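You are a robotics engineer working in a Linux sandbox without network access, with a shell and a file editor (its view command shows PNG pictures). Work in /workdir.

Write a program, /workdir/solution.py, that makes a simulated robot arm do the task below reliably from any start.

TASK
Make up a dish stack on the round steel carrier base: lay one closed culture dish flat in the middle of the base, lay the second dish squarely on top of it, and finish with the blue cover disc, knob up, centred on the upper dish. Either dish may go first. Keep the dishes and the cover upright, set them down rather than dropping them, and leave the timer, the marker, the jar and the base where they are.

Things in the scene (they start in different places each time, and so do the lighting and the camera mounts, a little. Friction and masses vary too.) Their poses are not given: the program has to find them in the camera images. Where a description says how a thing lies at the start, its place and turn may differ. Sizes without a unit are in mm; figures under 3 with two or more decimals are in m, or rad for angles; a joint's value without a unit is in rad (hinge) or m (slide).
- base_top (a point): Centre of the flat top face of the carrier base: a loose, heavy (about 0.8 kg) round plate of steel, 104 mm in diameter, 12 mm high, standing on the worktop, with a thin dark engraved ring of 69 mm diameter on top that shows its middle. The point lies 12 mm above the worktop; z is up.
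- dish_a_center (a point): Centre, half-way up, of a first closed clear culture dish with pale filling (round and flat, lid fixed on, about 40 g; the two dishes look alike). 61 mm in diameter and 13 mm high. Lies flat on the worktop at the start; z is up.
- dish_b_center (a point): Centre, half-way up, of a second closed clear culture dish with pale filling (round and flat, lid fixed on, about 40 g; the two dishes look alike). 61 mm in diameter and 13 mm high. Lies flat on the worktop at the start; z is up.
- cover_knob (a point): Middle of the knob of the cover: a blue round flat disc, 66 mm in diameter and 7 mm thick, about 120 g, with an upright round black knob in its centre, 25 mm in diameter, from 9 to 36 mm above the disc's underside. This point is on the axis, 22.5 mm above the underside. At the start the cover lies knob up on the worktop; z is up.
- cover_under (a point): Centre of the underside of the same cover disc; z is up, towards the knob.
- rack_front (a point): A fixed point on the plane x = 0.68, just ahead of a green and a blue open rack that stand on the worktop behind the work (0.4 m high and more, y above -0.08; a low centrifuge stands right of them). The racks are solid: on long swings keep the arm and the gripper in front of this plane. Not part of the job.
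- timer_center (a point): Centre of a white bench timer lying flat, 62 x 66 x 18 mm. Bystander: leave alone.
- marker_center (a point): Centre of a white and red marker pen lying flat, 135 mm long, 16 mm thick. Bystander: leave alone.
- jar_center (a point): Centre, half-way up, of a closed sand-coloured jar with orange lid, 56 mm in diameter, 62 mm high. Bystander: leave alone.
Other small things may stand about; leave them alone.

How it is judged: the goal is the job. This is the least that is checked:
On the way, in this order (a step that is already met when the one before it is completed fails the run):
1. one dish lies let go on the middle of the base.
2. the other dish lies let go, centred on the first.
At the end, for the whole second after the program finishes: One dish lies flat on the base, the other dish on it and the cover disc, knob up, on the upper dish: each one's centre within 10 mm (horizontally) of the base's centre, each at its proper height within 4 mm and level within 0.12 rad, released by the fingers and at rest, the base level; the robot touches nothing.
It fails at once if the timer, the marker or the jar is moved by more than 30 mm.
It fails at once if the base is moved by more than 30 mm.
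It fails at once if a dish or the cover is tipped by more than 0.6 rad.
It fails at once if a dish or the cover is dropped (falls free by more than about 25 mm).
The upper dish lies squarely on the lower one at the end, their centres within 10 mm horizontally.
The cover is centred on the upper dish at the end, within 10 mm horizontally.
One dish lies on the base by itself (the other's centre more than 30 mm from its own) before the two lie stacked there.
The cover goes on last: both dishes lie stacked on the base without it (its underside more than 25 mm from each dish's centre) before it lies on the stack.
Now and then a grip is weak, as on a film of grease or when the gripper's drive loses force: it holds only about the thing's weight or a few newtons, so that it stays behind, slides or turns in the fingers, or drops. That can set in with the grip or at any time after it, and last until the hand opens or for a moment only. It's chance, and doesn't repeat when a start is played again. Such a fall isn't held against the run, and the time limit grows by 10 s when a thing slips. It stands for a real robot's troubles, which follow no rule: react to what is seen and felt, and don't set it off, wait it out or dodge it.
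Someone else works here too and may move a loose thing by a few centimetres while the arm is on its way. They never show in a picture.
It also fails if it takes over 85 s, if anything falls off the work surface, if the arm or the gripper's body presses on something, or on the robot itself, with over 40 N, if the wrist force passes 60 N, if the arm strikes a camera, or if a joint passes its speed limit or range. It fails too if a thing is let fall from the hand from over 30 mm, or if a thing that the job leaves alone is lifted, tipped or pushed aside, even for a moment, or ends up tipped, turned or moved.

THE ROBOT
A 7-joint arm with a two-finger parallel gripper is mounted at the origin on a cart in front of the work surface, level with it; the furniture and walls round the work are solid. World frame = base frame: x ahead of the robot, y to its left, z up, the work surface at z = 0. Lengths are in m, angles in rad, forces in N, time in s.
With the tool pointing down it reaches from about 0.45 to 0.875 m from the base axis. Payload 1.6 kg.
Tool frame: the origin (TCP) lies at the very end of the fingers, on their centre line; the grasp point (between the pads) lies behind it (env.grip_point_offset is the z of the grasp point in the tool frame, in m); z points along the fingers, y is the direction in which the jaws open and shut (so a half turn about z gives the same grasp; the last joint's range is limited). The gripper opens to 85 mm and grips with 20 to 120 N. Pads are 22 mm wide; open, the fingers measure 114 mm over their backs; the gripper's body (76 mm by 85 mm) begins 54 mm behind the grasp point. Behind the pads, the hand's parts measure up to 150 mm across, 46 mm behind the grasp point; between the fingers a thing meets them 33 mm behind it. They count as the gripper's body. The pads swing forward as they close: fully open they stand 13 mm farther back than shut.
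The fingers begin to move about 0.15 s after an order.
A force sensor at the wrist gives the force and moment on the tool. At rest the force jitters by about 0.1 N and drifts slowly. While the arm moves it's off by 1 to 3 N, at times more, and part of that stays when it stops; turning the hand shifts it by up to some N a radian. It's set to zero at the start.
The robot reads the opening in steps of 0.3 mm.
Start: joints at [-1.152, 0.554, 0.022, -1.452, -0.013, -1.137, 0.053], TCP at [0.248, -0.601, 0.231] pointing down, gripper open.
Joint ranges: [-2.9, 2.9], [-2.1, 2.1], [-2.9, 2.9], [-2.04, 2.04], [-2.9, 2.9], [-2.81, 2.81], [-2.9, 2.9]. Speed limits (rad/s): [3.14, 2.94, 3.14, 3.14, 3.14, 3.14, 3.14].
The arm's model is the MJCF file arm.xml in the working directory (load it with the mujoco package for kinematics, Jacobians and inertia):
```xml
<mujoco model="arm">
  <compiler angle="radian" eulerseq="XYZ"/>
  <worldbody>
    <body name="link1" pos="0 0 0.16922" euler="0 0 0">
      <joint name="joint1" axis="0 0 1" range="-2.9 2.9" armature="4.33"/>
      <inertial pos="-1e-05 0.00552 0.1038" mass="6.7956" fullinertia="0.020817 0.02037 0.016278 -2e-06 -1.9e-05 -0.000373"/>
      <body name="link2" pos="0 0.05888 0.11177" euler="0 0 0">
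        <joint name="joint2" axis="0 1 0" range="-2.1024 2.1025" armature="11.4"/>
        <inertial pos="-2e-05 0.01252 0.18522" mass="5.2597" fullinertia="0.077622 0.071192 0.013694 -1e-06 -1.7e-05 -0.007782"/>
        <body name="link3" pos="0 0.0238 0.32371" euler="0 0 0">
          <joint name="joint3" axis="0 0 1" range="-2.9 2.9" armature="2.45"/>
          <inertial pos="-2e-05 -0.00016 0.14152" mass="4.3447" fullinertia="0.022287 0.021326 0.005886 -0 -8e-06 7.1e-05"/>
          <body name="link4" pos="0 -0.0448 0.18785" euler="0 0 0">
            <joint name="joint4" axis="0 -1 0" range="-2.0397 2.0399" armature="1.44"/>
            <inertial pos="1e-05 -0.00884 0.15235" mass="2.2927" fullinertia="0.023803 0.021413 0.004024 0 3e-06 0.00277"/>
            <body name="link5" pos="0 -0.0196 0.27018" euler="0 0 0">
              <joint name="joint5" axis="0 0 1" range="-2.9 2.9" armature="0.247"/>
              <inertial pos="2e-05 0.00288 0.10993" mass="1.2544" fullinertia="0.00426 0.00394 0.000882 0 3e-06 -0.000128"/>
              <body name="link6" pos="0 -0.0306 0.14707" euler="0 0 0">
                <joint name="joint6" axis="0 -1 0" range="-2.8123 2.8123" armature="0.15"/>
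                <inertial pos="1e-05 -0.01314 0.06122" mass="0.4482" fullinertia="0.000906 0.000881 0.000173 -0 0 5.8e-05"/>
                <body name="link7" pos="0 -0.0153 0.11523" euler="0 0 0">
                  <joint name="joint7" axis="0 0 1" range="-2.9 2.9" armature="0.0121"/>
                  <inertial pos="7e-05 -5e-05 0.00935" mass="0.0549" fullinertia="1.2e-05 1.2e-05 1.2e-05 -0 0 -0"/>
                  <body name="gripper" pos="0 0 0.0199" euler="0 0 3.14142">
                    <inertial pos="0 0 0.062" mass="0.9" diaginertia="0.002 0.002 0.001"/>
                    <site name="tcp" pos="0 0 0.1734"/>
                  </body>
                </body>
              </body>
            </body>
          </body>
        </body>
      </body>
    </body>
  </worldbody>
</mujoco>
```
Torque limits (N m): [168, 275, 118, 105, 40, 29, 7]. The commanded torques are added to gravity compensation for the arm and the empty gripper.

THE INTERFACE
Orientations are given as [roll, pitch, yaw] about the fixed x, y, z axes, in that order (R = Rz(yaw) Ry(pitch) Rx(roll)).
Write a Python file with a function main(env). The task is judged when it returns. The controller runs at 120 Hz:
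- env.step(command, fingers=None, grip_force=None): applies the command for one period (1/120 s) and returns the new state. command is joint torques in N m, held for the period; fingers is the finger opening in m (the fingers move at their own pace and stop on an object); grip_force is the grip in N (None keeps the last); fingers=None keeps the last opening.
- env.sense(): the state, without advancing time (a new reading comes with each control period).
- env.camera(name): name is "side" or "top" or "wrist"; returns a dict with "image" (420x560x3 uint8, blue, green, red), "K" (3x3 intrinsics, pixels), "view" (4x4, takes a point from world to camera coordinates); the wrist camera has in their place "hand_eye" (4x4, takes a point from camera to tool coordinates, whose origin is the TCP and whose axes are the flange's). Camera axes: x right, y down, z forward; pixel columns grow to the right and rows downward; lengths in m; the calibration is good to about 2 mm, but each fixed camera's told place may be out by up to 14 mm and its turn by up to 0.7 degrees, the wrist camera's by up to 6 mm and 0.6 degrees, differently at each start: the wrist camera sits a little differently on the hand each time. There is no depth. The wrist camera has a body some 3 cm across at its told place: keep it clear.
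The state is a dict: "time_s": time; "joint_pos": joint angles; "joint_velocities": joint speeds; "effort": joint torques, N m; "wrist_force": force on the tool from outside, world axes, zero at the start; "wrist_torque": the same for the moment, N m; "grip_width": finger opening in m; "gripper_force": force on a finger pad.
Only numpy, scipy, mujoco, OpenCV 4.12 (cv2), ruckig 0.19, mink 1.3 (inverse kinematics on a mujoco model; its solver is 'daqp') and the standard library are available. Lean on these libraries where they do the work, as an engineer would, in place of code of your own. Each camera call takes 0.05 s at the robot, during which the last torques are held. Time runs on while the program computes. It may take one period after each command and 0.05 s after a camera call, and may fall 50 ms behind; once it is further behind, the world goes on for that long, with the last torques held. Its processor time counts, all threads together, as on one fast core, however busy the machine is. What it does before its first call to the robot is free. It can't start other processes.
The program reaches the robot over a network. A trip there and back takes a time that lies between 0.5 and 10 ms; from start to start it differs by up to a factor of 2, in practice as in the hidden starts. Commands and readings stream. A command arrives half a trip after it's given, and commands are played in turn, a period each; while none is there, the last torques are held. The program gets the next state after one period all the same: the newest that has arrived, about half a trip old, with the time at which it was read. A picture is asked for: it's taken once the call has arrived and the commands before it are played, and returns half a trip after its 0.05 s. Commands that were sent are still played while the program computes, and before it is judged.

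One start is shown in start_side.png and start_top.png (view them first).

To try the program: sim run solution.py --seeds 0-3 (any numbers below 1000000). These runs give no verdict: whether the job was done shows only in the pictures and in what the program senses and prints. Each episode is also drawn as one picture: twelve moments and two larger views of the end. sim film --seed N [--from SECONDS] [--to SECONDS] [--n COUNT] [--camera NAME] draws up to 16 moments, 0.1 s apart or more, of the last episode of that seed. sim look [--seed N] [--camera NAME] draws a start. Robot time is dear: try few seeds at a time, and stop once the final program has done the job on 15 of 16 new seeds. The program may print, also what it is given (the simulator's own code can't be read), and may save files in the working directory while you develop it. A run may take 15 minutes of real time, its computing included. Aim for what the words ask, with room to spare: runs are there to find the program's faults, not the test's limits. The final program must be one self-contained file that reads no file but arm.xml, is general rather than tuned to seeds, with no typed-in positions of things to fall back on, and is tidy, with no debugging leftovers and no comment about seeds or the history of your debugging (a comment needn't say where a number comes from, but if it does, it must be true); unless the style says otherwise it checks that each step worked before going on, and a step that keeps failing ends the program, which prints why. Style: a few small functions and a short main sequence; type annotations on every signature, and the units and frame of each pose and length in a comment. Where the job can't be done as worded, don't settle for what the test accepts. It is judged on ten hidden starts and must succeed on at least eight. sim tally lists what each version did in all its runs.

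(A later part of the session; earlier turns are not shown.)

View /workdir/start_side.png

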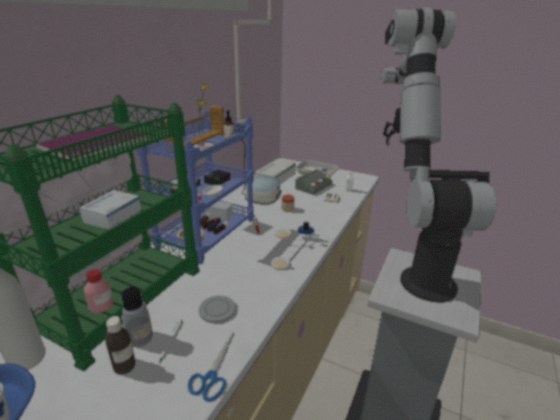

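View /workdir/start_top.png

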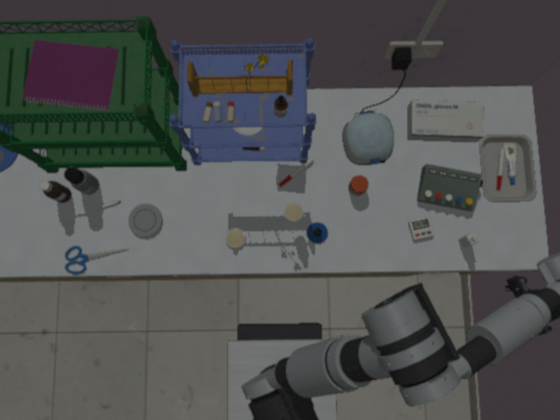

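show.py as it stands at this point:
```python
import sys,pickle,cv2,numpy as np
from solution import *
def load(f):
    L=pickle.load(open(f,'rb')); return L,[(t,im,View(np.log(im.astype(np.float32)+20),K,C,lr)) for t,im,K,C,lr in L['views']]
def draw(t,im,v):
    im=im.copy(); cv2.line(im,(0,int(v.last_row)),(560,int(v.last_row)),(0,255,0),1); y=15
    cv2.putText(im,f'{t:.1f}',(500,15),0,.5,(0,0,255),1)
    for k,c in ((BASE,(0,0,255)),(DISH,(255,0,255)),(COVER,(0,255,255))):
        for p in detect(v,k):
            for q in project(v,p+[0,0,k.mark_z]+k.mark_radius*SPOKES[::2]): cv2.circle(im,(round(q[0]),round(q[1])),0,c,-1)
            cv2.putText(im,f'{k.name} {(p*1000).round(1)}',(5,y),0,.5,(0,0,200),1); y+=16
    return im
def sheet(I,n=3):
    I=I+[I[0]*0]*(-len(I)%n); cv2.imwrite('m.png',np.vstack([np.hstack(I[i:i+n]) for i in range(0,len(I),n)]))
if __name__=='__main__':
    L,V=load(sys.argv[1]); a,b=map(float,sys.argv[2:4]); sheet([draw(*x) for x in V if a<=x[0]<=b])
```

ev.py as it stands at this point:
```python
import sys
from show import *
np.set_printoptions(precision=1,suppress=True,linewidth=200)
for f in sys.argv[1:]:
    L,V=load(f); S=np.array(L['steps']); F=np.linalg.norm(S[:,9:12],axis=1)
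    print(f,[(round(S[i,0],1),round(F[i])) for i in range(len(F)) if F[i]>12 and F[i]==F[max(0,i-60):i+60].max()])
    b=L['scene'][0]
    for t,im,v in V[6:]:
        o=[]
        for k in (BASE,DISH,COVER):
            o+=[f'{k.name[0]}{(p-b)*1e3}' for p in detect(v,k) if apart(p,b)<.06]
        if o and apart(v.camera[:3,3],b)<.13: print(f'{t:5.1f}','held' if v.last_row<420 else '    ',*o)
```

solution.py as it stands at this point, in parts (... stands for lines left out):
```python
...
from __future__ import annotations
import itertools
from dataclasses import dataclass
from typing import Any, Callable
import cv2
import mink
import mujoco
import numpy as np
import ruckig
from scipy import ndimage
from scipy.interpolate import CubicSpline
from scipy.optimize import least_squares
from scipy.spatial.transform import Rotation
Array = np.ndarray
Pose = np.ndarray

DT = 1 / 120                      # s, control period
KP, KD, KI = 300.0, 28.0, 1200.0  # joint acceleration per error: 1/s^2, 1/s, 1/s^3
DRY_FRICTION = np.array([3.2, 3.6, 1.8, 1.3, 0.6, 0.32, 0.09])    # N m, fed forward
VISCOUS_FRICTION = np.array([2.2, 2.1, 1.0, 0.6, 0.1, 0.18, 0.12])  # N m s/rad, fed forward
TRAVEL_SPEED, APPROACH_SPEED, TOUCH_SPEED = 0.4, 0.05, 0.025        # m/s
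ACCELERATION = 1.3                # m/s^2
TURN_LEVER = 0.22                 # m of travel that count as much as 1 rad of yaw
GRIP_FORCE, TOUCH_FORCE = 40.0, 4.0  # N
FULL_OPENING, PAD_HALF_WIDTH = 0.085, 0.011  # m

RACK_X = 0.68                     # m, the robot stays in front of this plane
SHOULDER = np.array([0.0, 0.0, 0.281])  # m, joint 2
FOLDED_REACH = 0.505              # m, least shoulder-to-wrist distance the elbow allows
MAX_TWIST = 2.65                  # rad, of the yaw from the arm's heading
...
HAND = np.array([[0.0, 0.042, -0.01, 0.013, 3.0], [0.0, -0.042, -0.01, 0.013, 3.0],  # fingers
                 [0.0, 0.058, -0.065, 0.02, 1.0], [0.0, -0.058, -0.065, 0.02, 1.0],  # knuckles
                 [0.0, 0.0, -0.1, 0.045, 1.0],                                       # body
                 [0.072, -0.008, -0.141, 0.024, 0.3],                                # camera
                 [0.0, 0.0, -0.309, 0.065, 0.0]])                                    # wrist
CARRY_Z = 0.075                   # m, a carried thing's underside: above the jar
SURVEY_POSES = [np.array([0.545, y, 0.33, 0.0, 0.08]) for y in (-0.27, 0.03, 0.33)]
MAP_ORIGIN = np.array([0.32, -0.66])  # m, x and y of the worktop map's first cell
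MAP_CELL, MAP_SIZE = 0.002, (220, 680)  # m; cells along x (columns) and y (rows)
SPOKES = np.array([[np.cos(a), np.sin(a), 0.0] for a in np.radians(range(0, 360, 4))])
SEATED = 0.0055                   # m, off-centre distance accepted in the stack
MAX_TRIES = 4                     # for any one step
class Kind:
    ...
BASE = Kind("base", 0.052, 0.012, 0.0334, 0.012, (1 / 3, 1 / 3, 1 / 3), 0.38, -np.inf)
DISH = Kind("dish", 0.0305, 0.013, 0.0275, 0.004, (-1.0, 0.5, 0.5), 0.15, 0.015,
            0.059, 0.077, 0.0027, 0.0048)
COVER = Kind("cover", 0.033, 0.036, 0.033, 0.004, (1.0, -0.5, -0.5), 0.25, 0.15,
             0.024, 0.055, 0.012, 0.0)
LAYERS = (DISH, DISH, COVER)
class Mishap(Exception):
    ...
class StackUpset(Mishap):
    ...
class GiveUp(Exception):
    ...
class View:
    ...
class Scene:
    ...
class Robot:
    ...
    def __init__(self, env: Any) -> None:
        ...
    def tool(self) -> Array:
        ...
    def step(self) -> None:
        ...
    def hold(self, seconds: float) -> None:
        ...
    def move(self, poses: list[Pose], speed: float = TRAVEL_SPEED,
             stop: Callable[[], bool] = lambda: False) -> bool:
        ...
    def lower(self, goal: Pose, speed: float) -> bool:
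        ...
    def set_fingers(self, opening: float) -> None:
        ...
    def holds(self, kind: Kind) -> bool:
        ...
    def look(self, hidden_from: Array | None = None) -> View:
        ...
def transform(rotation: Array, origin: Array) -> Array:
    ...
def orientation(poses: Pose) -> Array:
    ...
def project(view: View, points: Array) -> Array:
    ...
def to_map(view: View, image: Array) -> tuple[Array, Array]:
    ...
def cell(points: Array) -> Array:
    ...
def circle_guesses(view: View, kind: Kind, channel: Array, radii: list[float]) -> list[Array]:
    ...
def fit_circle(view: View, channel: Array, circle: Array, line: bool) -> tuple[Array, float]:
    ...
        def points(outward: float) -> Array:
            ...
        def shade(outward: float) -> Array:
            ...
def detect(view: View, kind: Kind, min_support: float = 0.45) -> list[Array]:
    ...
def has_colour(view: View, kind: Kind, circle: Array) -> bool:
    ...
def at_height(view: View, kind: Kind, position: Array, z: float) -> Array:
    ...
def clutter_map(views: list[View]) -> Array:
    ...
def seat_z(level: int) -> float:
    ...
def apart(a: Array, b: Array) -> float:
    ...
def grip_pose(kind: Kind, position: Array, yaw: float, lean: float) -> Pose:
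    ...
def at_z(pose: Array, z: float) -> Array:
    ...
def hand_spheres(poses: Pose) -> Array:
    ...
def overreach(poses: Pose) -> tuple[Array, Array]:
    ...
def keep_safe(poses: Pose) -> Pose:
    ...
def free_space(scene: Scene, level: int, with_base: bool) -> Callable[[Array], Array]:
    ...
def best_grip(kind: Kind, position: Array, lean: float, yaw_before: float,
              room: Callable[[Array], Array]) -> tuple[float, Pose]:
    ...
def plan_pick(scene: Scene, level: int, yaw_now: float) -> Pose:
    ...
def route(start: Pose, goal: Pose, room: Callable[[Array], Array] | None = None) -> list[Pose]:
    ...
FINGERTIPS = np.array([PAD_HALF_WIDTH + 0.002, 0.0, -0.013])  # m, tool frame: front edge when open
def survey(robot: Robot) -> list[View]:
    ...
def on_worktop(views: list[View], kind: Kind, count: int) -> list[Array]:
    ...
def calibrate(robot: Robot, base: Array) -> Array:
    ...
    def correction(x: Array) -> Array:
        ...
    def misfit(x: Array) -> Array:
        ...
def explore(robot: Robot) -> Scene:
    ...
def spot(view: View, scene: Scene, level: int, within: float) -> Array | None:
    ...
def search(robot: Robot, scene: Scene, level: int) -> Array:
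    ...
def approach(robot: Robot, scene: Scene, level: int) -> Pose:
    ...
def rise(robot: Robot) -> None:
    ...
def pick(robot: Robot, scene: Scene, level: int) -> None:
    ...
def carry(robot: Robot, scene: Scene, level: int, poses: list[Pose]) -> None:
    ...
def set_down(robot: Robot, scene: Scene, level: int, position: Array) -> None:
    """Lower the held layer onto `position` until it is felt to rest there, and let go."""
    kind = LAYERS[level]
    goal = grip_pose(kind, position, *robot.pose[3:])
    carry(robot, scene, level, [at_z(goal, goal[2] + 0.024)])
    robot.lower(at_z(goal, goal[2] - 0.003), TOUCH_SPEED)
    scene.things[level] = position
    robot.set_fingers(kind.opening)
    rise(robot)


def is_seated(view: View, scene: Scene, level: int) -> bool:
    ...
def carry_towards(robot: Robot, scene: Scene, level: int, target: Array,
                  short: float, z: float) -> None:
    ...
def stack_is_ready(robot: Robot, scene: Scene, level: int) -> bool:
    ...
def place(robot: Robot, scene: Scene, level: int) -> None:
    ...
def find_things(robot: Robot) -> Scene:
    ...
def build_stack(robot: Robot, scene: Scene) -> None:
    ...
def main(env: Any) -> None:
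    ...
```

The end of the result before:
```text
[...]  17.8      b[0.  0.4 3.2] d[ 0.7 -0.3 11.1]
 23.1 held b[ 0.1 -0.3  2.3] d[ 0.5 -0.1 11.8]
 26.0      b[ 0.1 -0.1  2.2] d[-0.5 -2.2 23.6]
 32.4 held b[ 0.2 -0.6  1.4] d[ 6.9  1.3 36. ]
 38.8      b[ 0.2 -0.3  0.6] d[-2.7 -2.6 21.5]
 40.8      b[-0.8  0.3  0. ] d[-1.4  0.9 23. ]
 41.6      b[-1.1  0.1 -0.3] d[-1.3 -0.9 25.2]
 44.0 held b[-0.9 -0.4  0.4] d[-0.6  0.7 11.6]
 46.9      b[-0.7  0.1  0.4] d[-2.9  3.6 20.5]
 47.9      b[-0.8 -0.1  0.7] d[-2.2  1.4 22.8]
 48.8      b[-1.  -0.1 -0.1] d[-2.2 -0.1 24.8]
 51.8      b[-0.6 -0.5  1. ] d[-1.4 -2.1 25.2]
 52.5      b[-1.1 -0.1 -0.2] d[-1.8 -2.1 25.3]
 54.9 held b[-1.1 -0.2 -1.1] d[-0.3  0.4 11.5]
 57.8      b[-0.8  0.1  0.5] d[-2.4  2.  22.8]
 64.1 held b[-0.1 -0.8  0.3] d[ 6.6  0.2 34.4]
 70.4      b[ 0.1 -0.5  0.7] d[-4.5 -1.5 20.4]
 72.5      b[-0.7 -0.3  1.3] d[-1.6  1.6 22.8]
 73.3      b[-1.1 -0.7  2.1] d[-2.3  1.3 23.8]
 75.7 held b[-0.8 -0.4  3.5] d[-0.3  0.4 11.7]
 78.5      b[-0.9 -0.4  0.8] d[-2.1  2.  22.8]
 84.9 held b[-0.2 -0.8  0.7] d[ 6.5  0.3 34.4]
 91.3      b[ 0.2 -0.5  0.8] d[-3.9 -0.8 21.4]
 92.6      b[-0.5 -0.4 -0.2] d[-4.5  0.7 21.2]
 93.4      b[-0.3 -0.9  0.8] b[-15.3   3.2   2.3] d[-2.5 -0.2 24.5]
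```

```bash
cd /workdir; python - <<'E'
s=open('solution.py').read()
def rep(a,b):
    global s
    assert s.count(a)==1,(s.count(a),a); s=s.replace(a,b)
rep("0.4, 0.05, 0.025        # m/s","0.4, 0.03, 0.009        # m/s")
rep('''    robot.lower(at_z(goal, goal[2] - 0.003), TOUCH_SPEED)
''','''    if not robot.lower(at_z(goal, goal[2] + 0.0025), APPROACH_SPEED):
        robot.lower(at_z(goal, goal[2] - 0.004), TOUCH_SPEED)
''')
rep("goal[2] + 0.024","goal[2] + 0.022")
open('solution.py','w').write(s)
E
sed -i 's/-g\[2\]-.003/-g[2]-.004/' tail.py
cat solution.py tail.py > dev.py; sim run dev.py --seeds 0; sim run dev.py --seeds 3-7
```

```text
seed 0: ran (43.55 s, 0.52 s of it while the program computed)
  peaks (forces smoothed over 0.04 s; joint_speed as a share of its limit): {'wrist_N': 9.88, 'joint_speed': 0.55}
  printed:
      9.7 explore [492.8, 204.7, 0.0] [[560.4, 319.6, 0.0], [607.8, 79.8, 0.0], [423.6, -165.1, 0.0]] mount [0.0, -3.5, -0.4]
     11.9 approach L0 [561.0, 318.1, 0.0] yaw 1.55 lean 0.0
     16.9 lower touch=True above 0.3 w 0.0586 gf 44
     20.5 approach L1 [607.7, 77.8, 0.0] yaw 0.87 lean 0.0
    layer 2 at 22.5 s: the dish slipped from the fingers
     24.8 approach L1 [607.5, 76.8, 0.0] yaw 0.86 lean 0.0
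     29.9 lower touch=True above 0.3 w 0.0586 gf 44
     33.8 approach L2 [423.3, -167.0, 0.0] yaw 0.07 lean 0.3
     38.0 is_seated L1 False base [492.4, 204.0] off [1.4, -0.6, 25.0] ring 1
     40.7 lower touch=True above 0.0 w 0.0233 gf 40
     41.9 is_seated L2 True base [492.8, 204.1] off [-0.0, -0.8, 38.0] ring 1
    the stack is complete
    data/r8372498874.pkl
seed 0 drawn, picture: /workdir/pics/film_6_0.png
1 run
seed 3: ran (40.31 s, 0.69 s of it while the program computed)
  peaks (forces smoothed over 0.04 s; joint_speed as a share of its limit): {'wrist_N': 9.81, 'joint_speed': 0.55}; upsets: ['dish_a was moved 25 mm at 19.4 s']
  printed:
      9.7 explore [497.4, 250.7, 0.0] [[536.1, 360.0, 0.0], [559.4, -336.6, 0.0], [441.6, 34.2, 0.0]] mount [1.1, -1.0, 1.4]
     11.7 approach L0 [536.6, 359.6, 0.0] yaw 1.62 lean 0.0
     17.1 lower touch=True above -3.0 w 0.0603 gf 6
     22.6 approach L1 [547.0, -316.1, 0.0] yaw 0.51 lean 0.0
     28.8 lower touch=True above 0.3 w 0.0586 gf 44
     32.1 approach L2 [441.6, 33.3, 0.0] yaw 0.22 lean 0.3
     37.5 lower touch=True above 1.4 w 0.0230 gf 43
     38.6 is_seated L2 True base [497.7, 250.5] off [0.9, -0.3, 38.0] ring 1
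    the stack is complete
    data/r8437453918.pkl
seed 4: ran (41.01 s, 0.72 s of it while the program computed)
  peaks (forces smoothed over 0.04 s; joint_speed as a share of its limit): {'wrist_N': 10.34, 'joint_speed': 0.59}
  printed:
     10.4 explore [602.0, -113.6, 0.0] [[512.3, -298.5, 0.0], [586.0, 318.1, 0.0], [476.5, 125.2, 0.0]] mount [1.2, 0.9, -5.1]
     13.0 approach L0 [512.8, -298.6, 0.0] yaw 1.53 lean 0.0
     18.5 lower touch=True above 0.4 w 0.0586 gf 44
     22.4 approach L1 [586.8, 317.4, 0.0] yaw 0.64 lean 0.0
     28.2 lower touch=True above 0.3 w 0.0586 gf 44
     31.4 approach L2 [477.7, 125.0, 0.0] yaw 0.70 lean 0.1
     38.1 lower touch=True above 0.0 w 0.0233 gf 40
     39.3 is_seated L2 True base [602.0, -114.2] off [-0.2, 0.5, 38.0] ring 0
    the stack is complete
    data/r8438075667.pkl
seed 5: ran (42.7 s, 0.62 s of it while the program computed)
  peaks (forces smoothed over 0.04 s; joint_speed as a share of its limit): {'wrist_N': 11.61, 'joint_speed': 0.66}
  printed:
      9.6 explore [523.4, 335.7, 0.0] [[411.2, 121.0, 0.0], [634.3, -77.3, 0.0], [412.1, -81.2, 0.0]] mount [-0.2, 3.5, -2.3]
     12.8 approach L0 [411.8, 120.1, 0.0] yaw 0.14 lean 0.3
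     18.8 lower touch=True above 0.3 w 0.0583 gf 44
     23.3 approach L1 [634.7, -76.8, 0.0] yaw -2.77 lean 0.2
     29.2 lower touch=True above 0.5 w 0.0583 gf 44
     33.4 approach L2 [412.6, -81.9, 0.0] yaw -0.05 lean 0.3
     39.9 lower touch=True above 0.0 w 0.0233 gf 40
     41.0 is_seated L2 True base [523.3, 335.4] off [-0.8, 0.7, 38.0] ring 1
    the stack is complete
    data/r8435533574.pkl
seed 6: ran (46.95 s, 0.57 s of it while the program computed)
  peaks (forces smoothed over 0.04 s; joint_speed as a share of its limit): {'wrist_N': 9.38, 'joint_speed': 0.6}
  printed:
     10.9 explore [489.9, -288.7, 0.0] [[643.4, 184.5, 0.0], [614.2, 315.9, 0.0], [595.3, -122.4, 0.0]] mount [-0.3, -1.7, 3.0]
     15.4 approach L0 [643.0, 184.1, 0.0] yaw 2.93 lean 0.3
     22.0 lower touch=True above 0.4 w 0.0583 gf 44
     26.8 approach L1 [613.9, 315.8, 0.0] yaw 2.98 lean 0.1
     33.1 lower touch=True above 0.3 w 0.0583 gf 44
     38.4 approach L2 [595.1, -123.1, 0.0] yaw -2.12 lean 0.0
     44.1 lower touch=True above 0.0 w 0.0233 gf 40
     45.3 is_seated L2 True base [490.0, -287.7] off [-0.3, -0.6, 38.0] ring 0
    the stack is complete
    data/r8440443192.pkl
seed 7: ran (46.88 s, 0.44 s of it while the program computed)
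  peaks (forces smoothed over 0.04 s; joint_speed as a share of its limit): {'wrist_N': 12.24, 'joint_speed': 0.55}
  printed:
     10.9 explore [569.9, -335.8, 0.0] [[513.4, 119.4, 0.0], [481.8, 311.4, -0.0], [536.9, 410.6, 0.0]] mount [2.1, -1.4, 0.3]
     13.7 approach L0 [514.4, 120.5, 0.0] yaw 0.67 lean 0.0
     20.8 lower touch=True above 0.3 w 0.0586 gf 44
     25.1 approach L1 [482.7, 311.6, 0.0] yaw -2.08 lean 0.0
     31.8 lower touch=True above 0.4 w 0.0586 gf 44
     36.6 approach L2 [538.3, 411.0, 0.0] yaw -0.97 lean 0.1
     44.0 lower touch=True above 0.1 w 0.0233 gf 40
     45.2 is_seated L2 True base [570.4, -335.8] off [0.7, -0.7, 38.0] ring 0
    the stack is complete
    data/r8499277672.pkl
seed 3 drawn, picture: /workdir/pics/film_11_3.png
seed 4 drawn, picture: /workdir/pics/film_11_4.png
seed 5 drawn, picture: /workdir/pics/film_11_5.png
seed 6 drawn, picture: /workdir/pics/film_11_6.png
seed 7 drawn, picture: /workdir/pics/film_11_7.png
5 run
```

View /workdir/pics/film_11_5.png

```bash
cd /workdir; python show.py data/r8440443192.pkl 11 50; python ev.py data/r84*.pkl data/r837*.pkl
```

View /workdir/m.png

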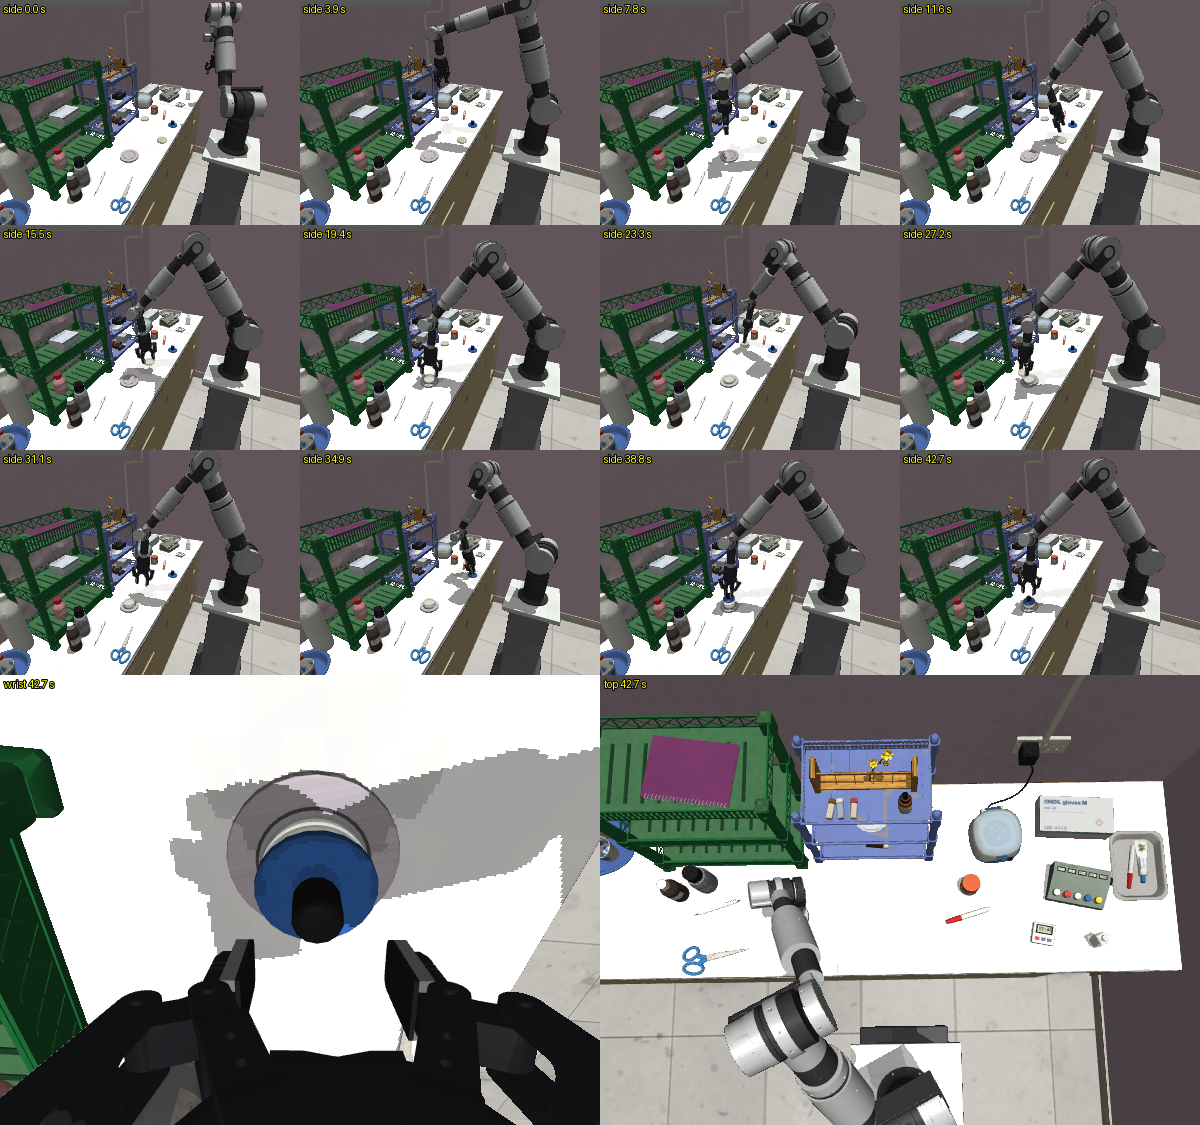

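```text
data/r8435533574.pkl [(np.float64(14.1), 29), (np.float64(24.6), 26), (np.float64(29.2), 12), (np.float64(35.0), 19)]
 16.9 held b[-0.3 -0.2 -0.3]
 20.1      b[-0.  -0.2  0.9] d[-0.9  1.5  9.7]
 27.4 held b[-0.3 -0.3  0.5] d[-0.5 -0.1 11.8]
 30.4      b[-0.1 -0.1 -0.7] d[ 0.2  1.2 22.4]
 38.0 held b[-0.5 -0.5  1. ] d[-1.2  0.5 24.2]
 41.0      b[-0.2 -0.1 -0.4] c[-0.9  0.4 37.9]
data/r8437453918.pkl [(np.float64(13.1), 22), (np.float64(24.0), 22), (np.float64(28.8), 14), (np.float64(33.8), 18)]
 14.8 held b[ 0.   0.  -0.1]
 18.3      b[-0.1  0.7  4.4] d[ 0.4 -0.3 11.9]
 26.9 held b[ 0.3 -0.1  3.7] d[ 0.5 -0.2 12.2]
 30.0      b[0.7 0.1 4.2] d[-0.3 -1.2 23.6]
 35.8 held b[ 0.5 -0.3  2.2] d[ 4.4  0.4 29.3]
 38.6      b[-0.1 -0.4 -0.7] c[ 1.7 -0.4 38.8]
data/r8438075667.pkl [(np.float64(14.4), 23), (np.float64(18.5), 12), (np.float64(23.8), 21), (np.float64(25.6), 16), (np.float64(33.2), 18)]
 16.7 held b[-0.   0.4 -0. ]
 19.8      b[0.3 0.5 3.8] d[-0.1  0.2 11.3]
 26.4 held b[-0.1  0.1  2.3] d[ 0.   0.3 11.7]
 29.4      b[0.3 0.5 3.2] d[-0.4 -0.3 23.7]
 36.3 held b[-0.9 -0.   4.1] d[-0.5 -0.1 24.5]
 39.3      c[ 0.1 -0.3 37.2]
data/r8440443192.pkl [(np.float64(16.7), 25), (np.float64(22.0), 14), (np.float64(28.2), 23), (np.float64(33.0), 14), (np.float64(40.2), 17), (np.float64(44.1), 12)]
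 20.1 held b[-0.1  0.3 -0.1]
 23.2      b[-0.1  0.4  0.6] d[ 0.1  0.6 13.1]
 31.3 held b[-0.3  0.4  2.5] d[ 0.3 -0.3 11.5]
 34.3      b[-0.2  0.7  1. ] d[ 1.4 -0.8 23.1]
 42.3 held b[-0.4  0.2  4.6] d[ 0.1 -0.  24.4]
 45.3      c[ 0.3  0.8 36.5]
data/r8499277672.pkl [(np.float64(15.1), 27), (np.float64(26.5), 24), (np.float64(38.4), 14)]
 18.9 held b[ 0.  -0.7  0.2]
 22.0      b[-0.3 -1.1  3.6] d[ 0.7 -0.2 11.5]
 30.0 held b[ 0.  -0.8  2.7] d[ 0.6 -0.7 11.5]
 33.0      b[-0.2 -1.   3. ] d[ 1.  -0.1 23.8]
 42.2 held b[ 0.1 -0.9  3.7] d[ 1.  -0.6 24.6]
 45.2      c[ 1.4 -0.5 37.5]
data/r8372498874.pkl [(np.float64(13.3), 23), (np.float64(16.9), 17), (np.float64(21.9), 24), (np.float64(26.3), 24), (np.float64(29.9), 15), (np.float64(35.5), 18), (np.float64(40.7), 13)]
 15.1 held b[ 0.2 -0.1  0.2]
 18.1      b[0.1 0.4 3.4] d[ 1.  -0.1 11.3]
 28.1 held b[ 0.2 -0.5  2.4] d[ 0.8 -0.  12.1]
 31.2      b[ 0.1 -0.1  2.3] d[ 0.6 -1.7 23.4]
 38.0 held b[ 0.4 -0.5  2. ]
 38.7 held b[ 0.2 -0.3  3.6] d[ 0.6 -0.9 24.6]
 41.9      b[-0.8 -0.7 -1.5] c[ 0.7 -1.2 39. ]
```

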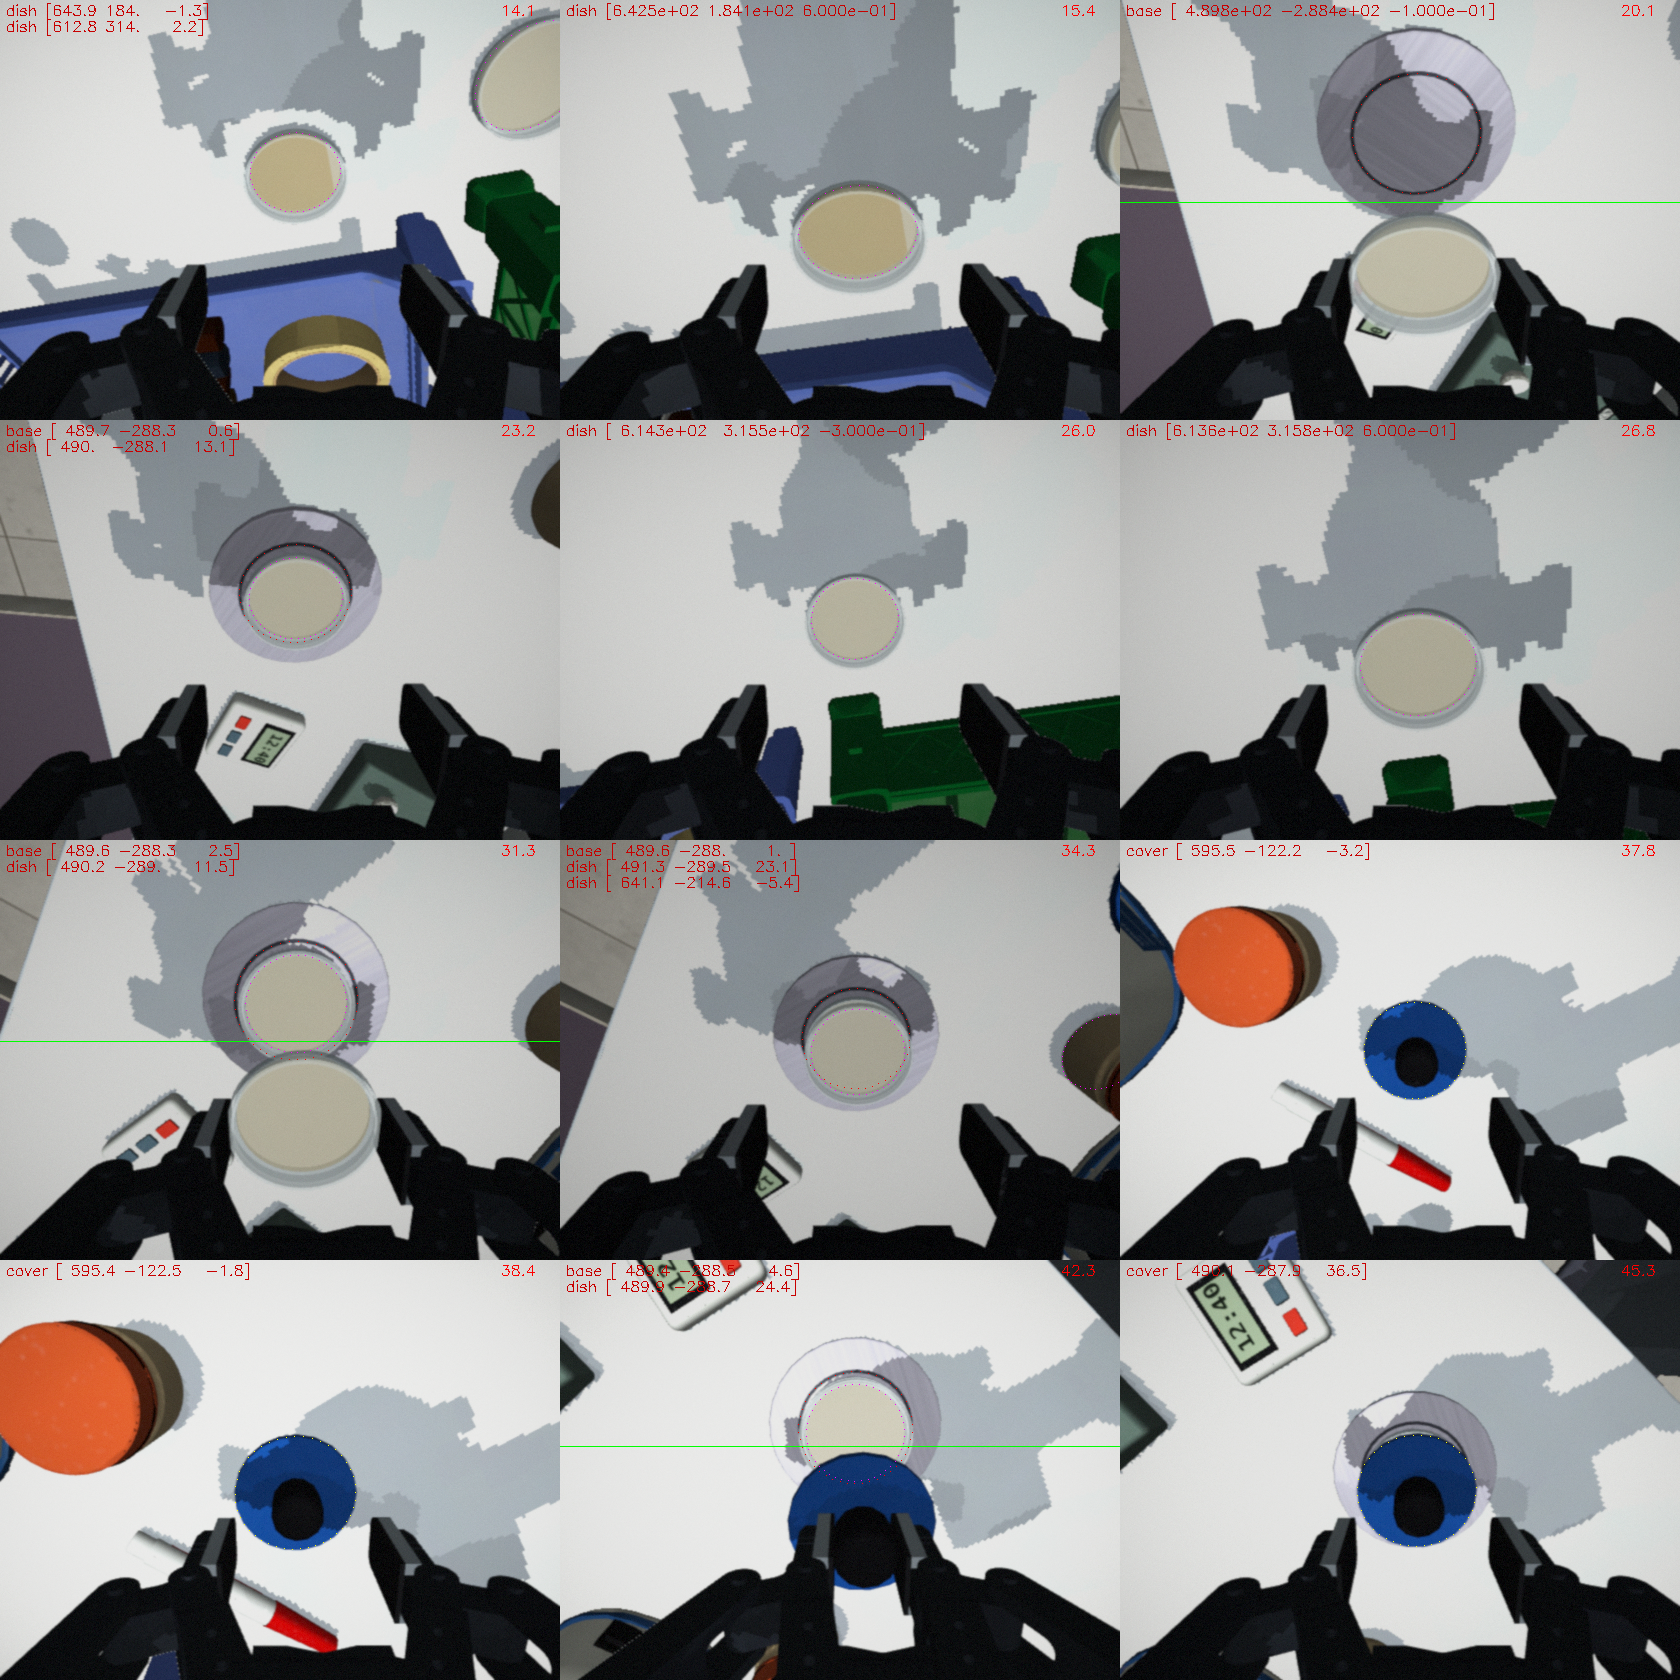

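```bash
cd /workdir; python - <<'E'
from show import *
import solution as so, glob
np.set_printoptions(precision=2,suppress=True,linewidth=200)
L,V=load('data/r8438075667.pkl'); S=np.array(L['steps'])
for r in S[(S[:,0]>25.35)&(S[:,0]<25.8)][::2]: print(f'{r[0]:.2f}',r[6:9]*1e3,r[4].round(2),(r[6:9]-r[1:4])*1e3,r[9:12],round(r[12]*1e3,1),round(r[13],1))
for f in sorted(glob.glob('data/r*.pkl')):
    L,V=load(f); print(f)
    b,T,_=L['scene']
    for n,(t,im,v) in enumerate(V):
      for k in (BASE,DISH,COVER):
        eye=v.camera[:3,3]; ch=cv2.GaussianBlur(v.log_image@np.float32(k.colour),(0,0),.8)
        for p in detect(v,k):
            p0=at_height(v,k,p,0); known=min(apart(p0,q) for q in [b]+T)<.04
            if known and (n>2 or k is not DISH): continue
            s=eye[2]/(eye[2]-p[2]-k.mark_z); c=np.r_[(eye+(p+[0,0,k.mark_z]-eye)*s)[:2],k.mark_radius*s]
            sup=fit_circle(v,ch,c,k is BASE)[1]
            px=v.log_image[::8,::8].reshape(-1,3); w=np.median(px[px.sum(1)>=np.percentile(px.sum(1),65)],0)
            r=np.float32(project(v,np.r_[c[:2],0]+.75*c[2]*SPOKES))[None]; ti=np.median(cv2.remap(v.log_image,r,None,1)[0],0)-w
            print('  ',n,k.name,'ok' if known else 'FALSE',(p*1e3).round(),round(sup,2),'bright %.2f yel %.3f'%(ti.mean(),ti@k.colour))
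E
```

```text
25.36 [583.95  76.54  72.86] 0.75 [-0.1   0.42 -0.04] [ 4.51  1.33 -0.86] 58.6 42.9
25.38 [583.88  69.93  72.86] 0.75 [-0.09  0.44 -0.04] [ 3.94  1.   -0.33] 58.6 42.9
25.39 [583.8   63.31  72.86] 0.76 [-0.09  0.46 -0.04] [ 3.17  2.37 -1.01] 58.6 42.9
25.41 [583.73  56.7   72.85] 0.76 [-0.09  0.47 -0.05] [ 2.5   2.3  -1.71] 58.6 42.9
25.43 [583.65  50.08  72.85] 0.76 [-0.09  0.49 -0.05] [ 3.66  0.87 -2.74] 58.6 42.9
25.44 [583.58  43.47  72.84] 0.76 [-0.09  0.51 -0.06] [ 2.57  1.91 -2.4 ] 58.6 42.9
25.52 [583.25   9.97  72.86] 0.77 [ -0.34 -26.35  -0.04] [ 2.04 -1.86 -0.99] 58.6 42.9
25.54 [583.18   3.26  72.87] 0.77 [ -0.34 -26.43  -0.03] [ 3.81 -5.44 -1.84] 58.6 42.9
25.56 [583.07  -1.81  72.85] 0.77 [ -0.38 -24.87  -0.05] [  3.67 -15.12  -2.2 ] 58.6 42.9
25.57 [582.95  -4.04  72.85] 0.78 [ -0.42 -20.46  -0.05] [ 3.29 -2.77 -1.5 ] 58.6 42.9
25.59 [582.93  -5.73  72.85] 0.78 [ -0.36 -15.52  -0.05] [ 4.21  2.87 -0.75] 58.6 42.9
25.61 [582.89  -7.66  72.8 ] 0.78 [ -0.33 -10.82  -0.1 ] [ 3.16 -0.54 -1.18] 58.6 42.9
25.62 [582.92  -9.71  72.81] 0.78 [-0.23 -6.23 -0.09] [ 2.56  3.51 -2.31] 58.6 42.9
25.64 [582.92 -12.72  72.84] 0.79 [-0.15 -2.6  -0.06] [ 3.54  2.98 -1.71] 58.6 42.9
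25.66 [582.79 -16.41  72.8 ] 0.79 [-0.2   0.34 -0.1 ] [ 2.41  1.36 -2.13] 58.6 42.9
25.68 [582.74 -20.56  72.78] 0.79 [-0.17  2.83 -0.12] [ 3.01  2.55 -2.06] 58.6 42.9
25.69 [582.83 -25.45  72.79] 0.8 [-0.01  4.57 -0.11] [3.12 0.82 0.05] 58.6 42.9
25.71 [582.95 -30.82  72.78] 0.8 [ 0.19  5.83 -0.12] [ 2.98  1.42 -1.72] 58.6 42.9
25.73 [583.14 -36.52  72.8 ] 0.8 [ 0.45  6.76 -0.1 ] [ 1.56  2.37 -1.17] 58.6 42.9
25.74 [583.29 -42.66  72.79] 0.81 [ 0.68  7.27 -0.11] [-0.51  1.37 -1.15] 58.6 42.9
25.76 [583.44 -49.06  72.8 ] 0.81 [ 0.91  7.48 -0.1 ] [ 1.5   0.07 -1.01] 58.6 42.9
25.77 [583.55 -55.64  72.8 ] 0.81 [ 1.09  7.48 -0.1 ] [ 1.95 -0.43  0.31] 58.6 42.9
25.79 [583.63 -62.36  72.8 ] 0.81 [ 1.24  7.24 -0.1 ] [ 1.68 -0.05 -1.26] 58.6 42.9
data/r7980392445.pkl
   0 dish ok [ 475. -378.   -3.] 0.92 bright -0.03 yel 0.114
   1 dish ok [522. 279.   5.] 0.94 bright -0.05 yel 0.128
   1 dish FALSE [ 620. -204.    8.] 0.6 bright -0.91 yel 0.239
   2 dish ok [520. 280.  -3.] 1.0 bright -0.03 yel 0.108
   2 cover FALSE [399. 633.  -5.] 0.44 bright -0.47 yel 0.336
data/r7983655593.pkl
   0 dish ok [ 481. -134.   -8.] 1.0 bright -0.19 yel 0.273
   1 dish ok [ 480. -137.   -6.] 1.0 bright -0.20 yel 0.270
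   2 dish ok [516. 432.  -3.] 1.0 bright -0.06 yel 0.128
data/r8067370516.pkl
   1 dish ok [602.  81.  -4.] 1.0 bright -0.14 yel 0.261
   1 dish ok [556. 318.   8.] 0.97 bright -0.06 yel 0.124
   2 dish ok [603.  78.  -6.] 1.0 bright -0.22 yel 0.275
   2 dish ok [555. 320.  -1.] 1.0 bright -0.02 yel 0.126
data/r8372498874.pkl
   1 dish ok [602.  81.  -4.] 1.0 bright -0.14 yel 0.261
   1 dish ok [556. 318.   8.] 0.97 bright -0.06 yel 0.124
   2 dish ok [603.  78.  -6.] 1.0 bright -0.22 yel 0.275
   2 dish ok [555. 320.  -1.] 1.0 bright -0.02 yel 0.126
data/r8435533574.pkl
   0 dish ok [639. -73. -16.] 0.99 bright -0.32 yel 0.234
   0 dish ok [422. 110.   7.] 0.6 bright -0.33 yel 0.212
   1 dish ok [412. 121.  -9.] 0.8 bright -0.27 yel 0.228
   1 dish ok [638. -80.  -9.] 1.0 bright -0.29 yel 0.233
   1 dish FALSE [ 611. -198.    6.] 0.67 bright -1.32 yel 0.333
   2 dish ok [415. 122.  -0.] 0.86 bright -0.29 yel 0.227
data/r8437453918.pkl
   0 dish ok [ 558. -335.    2.] 1.0 bright -0.00 yel 0.101
   1 dish ok [537. 357.  10.] 1.0 bright -0.08 yel 0.119
   1 dish FALSE [ 608. -227.    4.] 0.62 bright -1.15 yel 0.343
   2 dish ok [535. 362.   2.] 1.0 bright 0.01 yel 0.113
   2 cover FALSE [399. 635. -13.] 0.37 bright -0.62 yel 0.534
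data/r8438075667.pkl
   0 dish ok [ 511. -298.  -10.] 1.0 bright -0.16 yel 0.100
   1 dish ok [584. 316.   0.] 0.94 bright -0.21 yel 0.101
   1 dish ok [ 514. -295.   -2.] 0.96 bright -0.21 yel 0.098
   1 dish FALSE [ 591. -251.   -7.] 0.6 bright -1.09 yel 0.227
   2 dish ok [585. 319. -10.] 1.0 bright -0.17 yel 0.098
   5 dish FALSE [ 590. -253.   -8.] 0.56 bright -1.05 yel 0.190
   7 dish FALSE [ 585. -248.   21.] 0.47 bright -1.08 yel 0.453
data/r8440443192.pkl
   1 dish ok [642. 186.  -2.] 0.99 bright -0.36 yel 0.253
   1 dish ok [612. 316.   4.] 0.94 bright -0.25 yel 0.111
   1 dish FALSE [ 636. -217.    1.] 0.62 bright -1.23 yel 0.324
   2 dish ok [642. 181.  -5.] 0.88 bright -0.37 yel 0.256
   2 dish ok [612. 315.  -1.] 1.0 bright -0.20 yel 0.109
   2 cover FALSE [397. 634. -12.] 0.32 bright -0.49 yel 0.516
   3 dish FALSE [ 642. -209.   -6.] 0.53 bright -1.14 yel 0.277
   13 dish FALSE [ 641. -215.   -5.] 0.48 bright -1.31 yel 0.218
data/r8499277672.pkl
   1 dish ok [509. 123.  -7.] 1.0 bright -0.29 yel 0.258
   1 dish ok [480. 310.   7.] 0.99 bright -0.18 yel 0.111
   1 dish FALSE [ 615. -213.    9.] 0.56 bright -1.35 yel 0.275
   2 dish ok [512. 120.  -3.] 1.0 bright -0.30 yel 0.259
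   2 dish ok [479. 314.   1.] 1.0 bright -0.15 yel 0.108
   3 dish FALSE [ 619. -214.   -0.] 0.62 bright -1.32 yel 0.290
   4 dish FALSE [ 615. -216.    7.] 0.63 bright -1.39 yel 0.505
   9 dish FALSE [ 618. -212.   -8.] 0.61 bright -1.33 yel 0.241
   13 dish FALSE [ 615. -219.    2.] 0.61 bright -1.34 yel 0.249
   17 dish FALSE [ 617. -215.   -4.] 0.52 bright -1.21 yel 0.253
```

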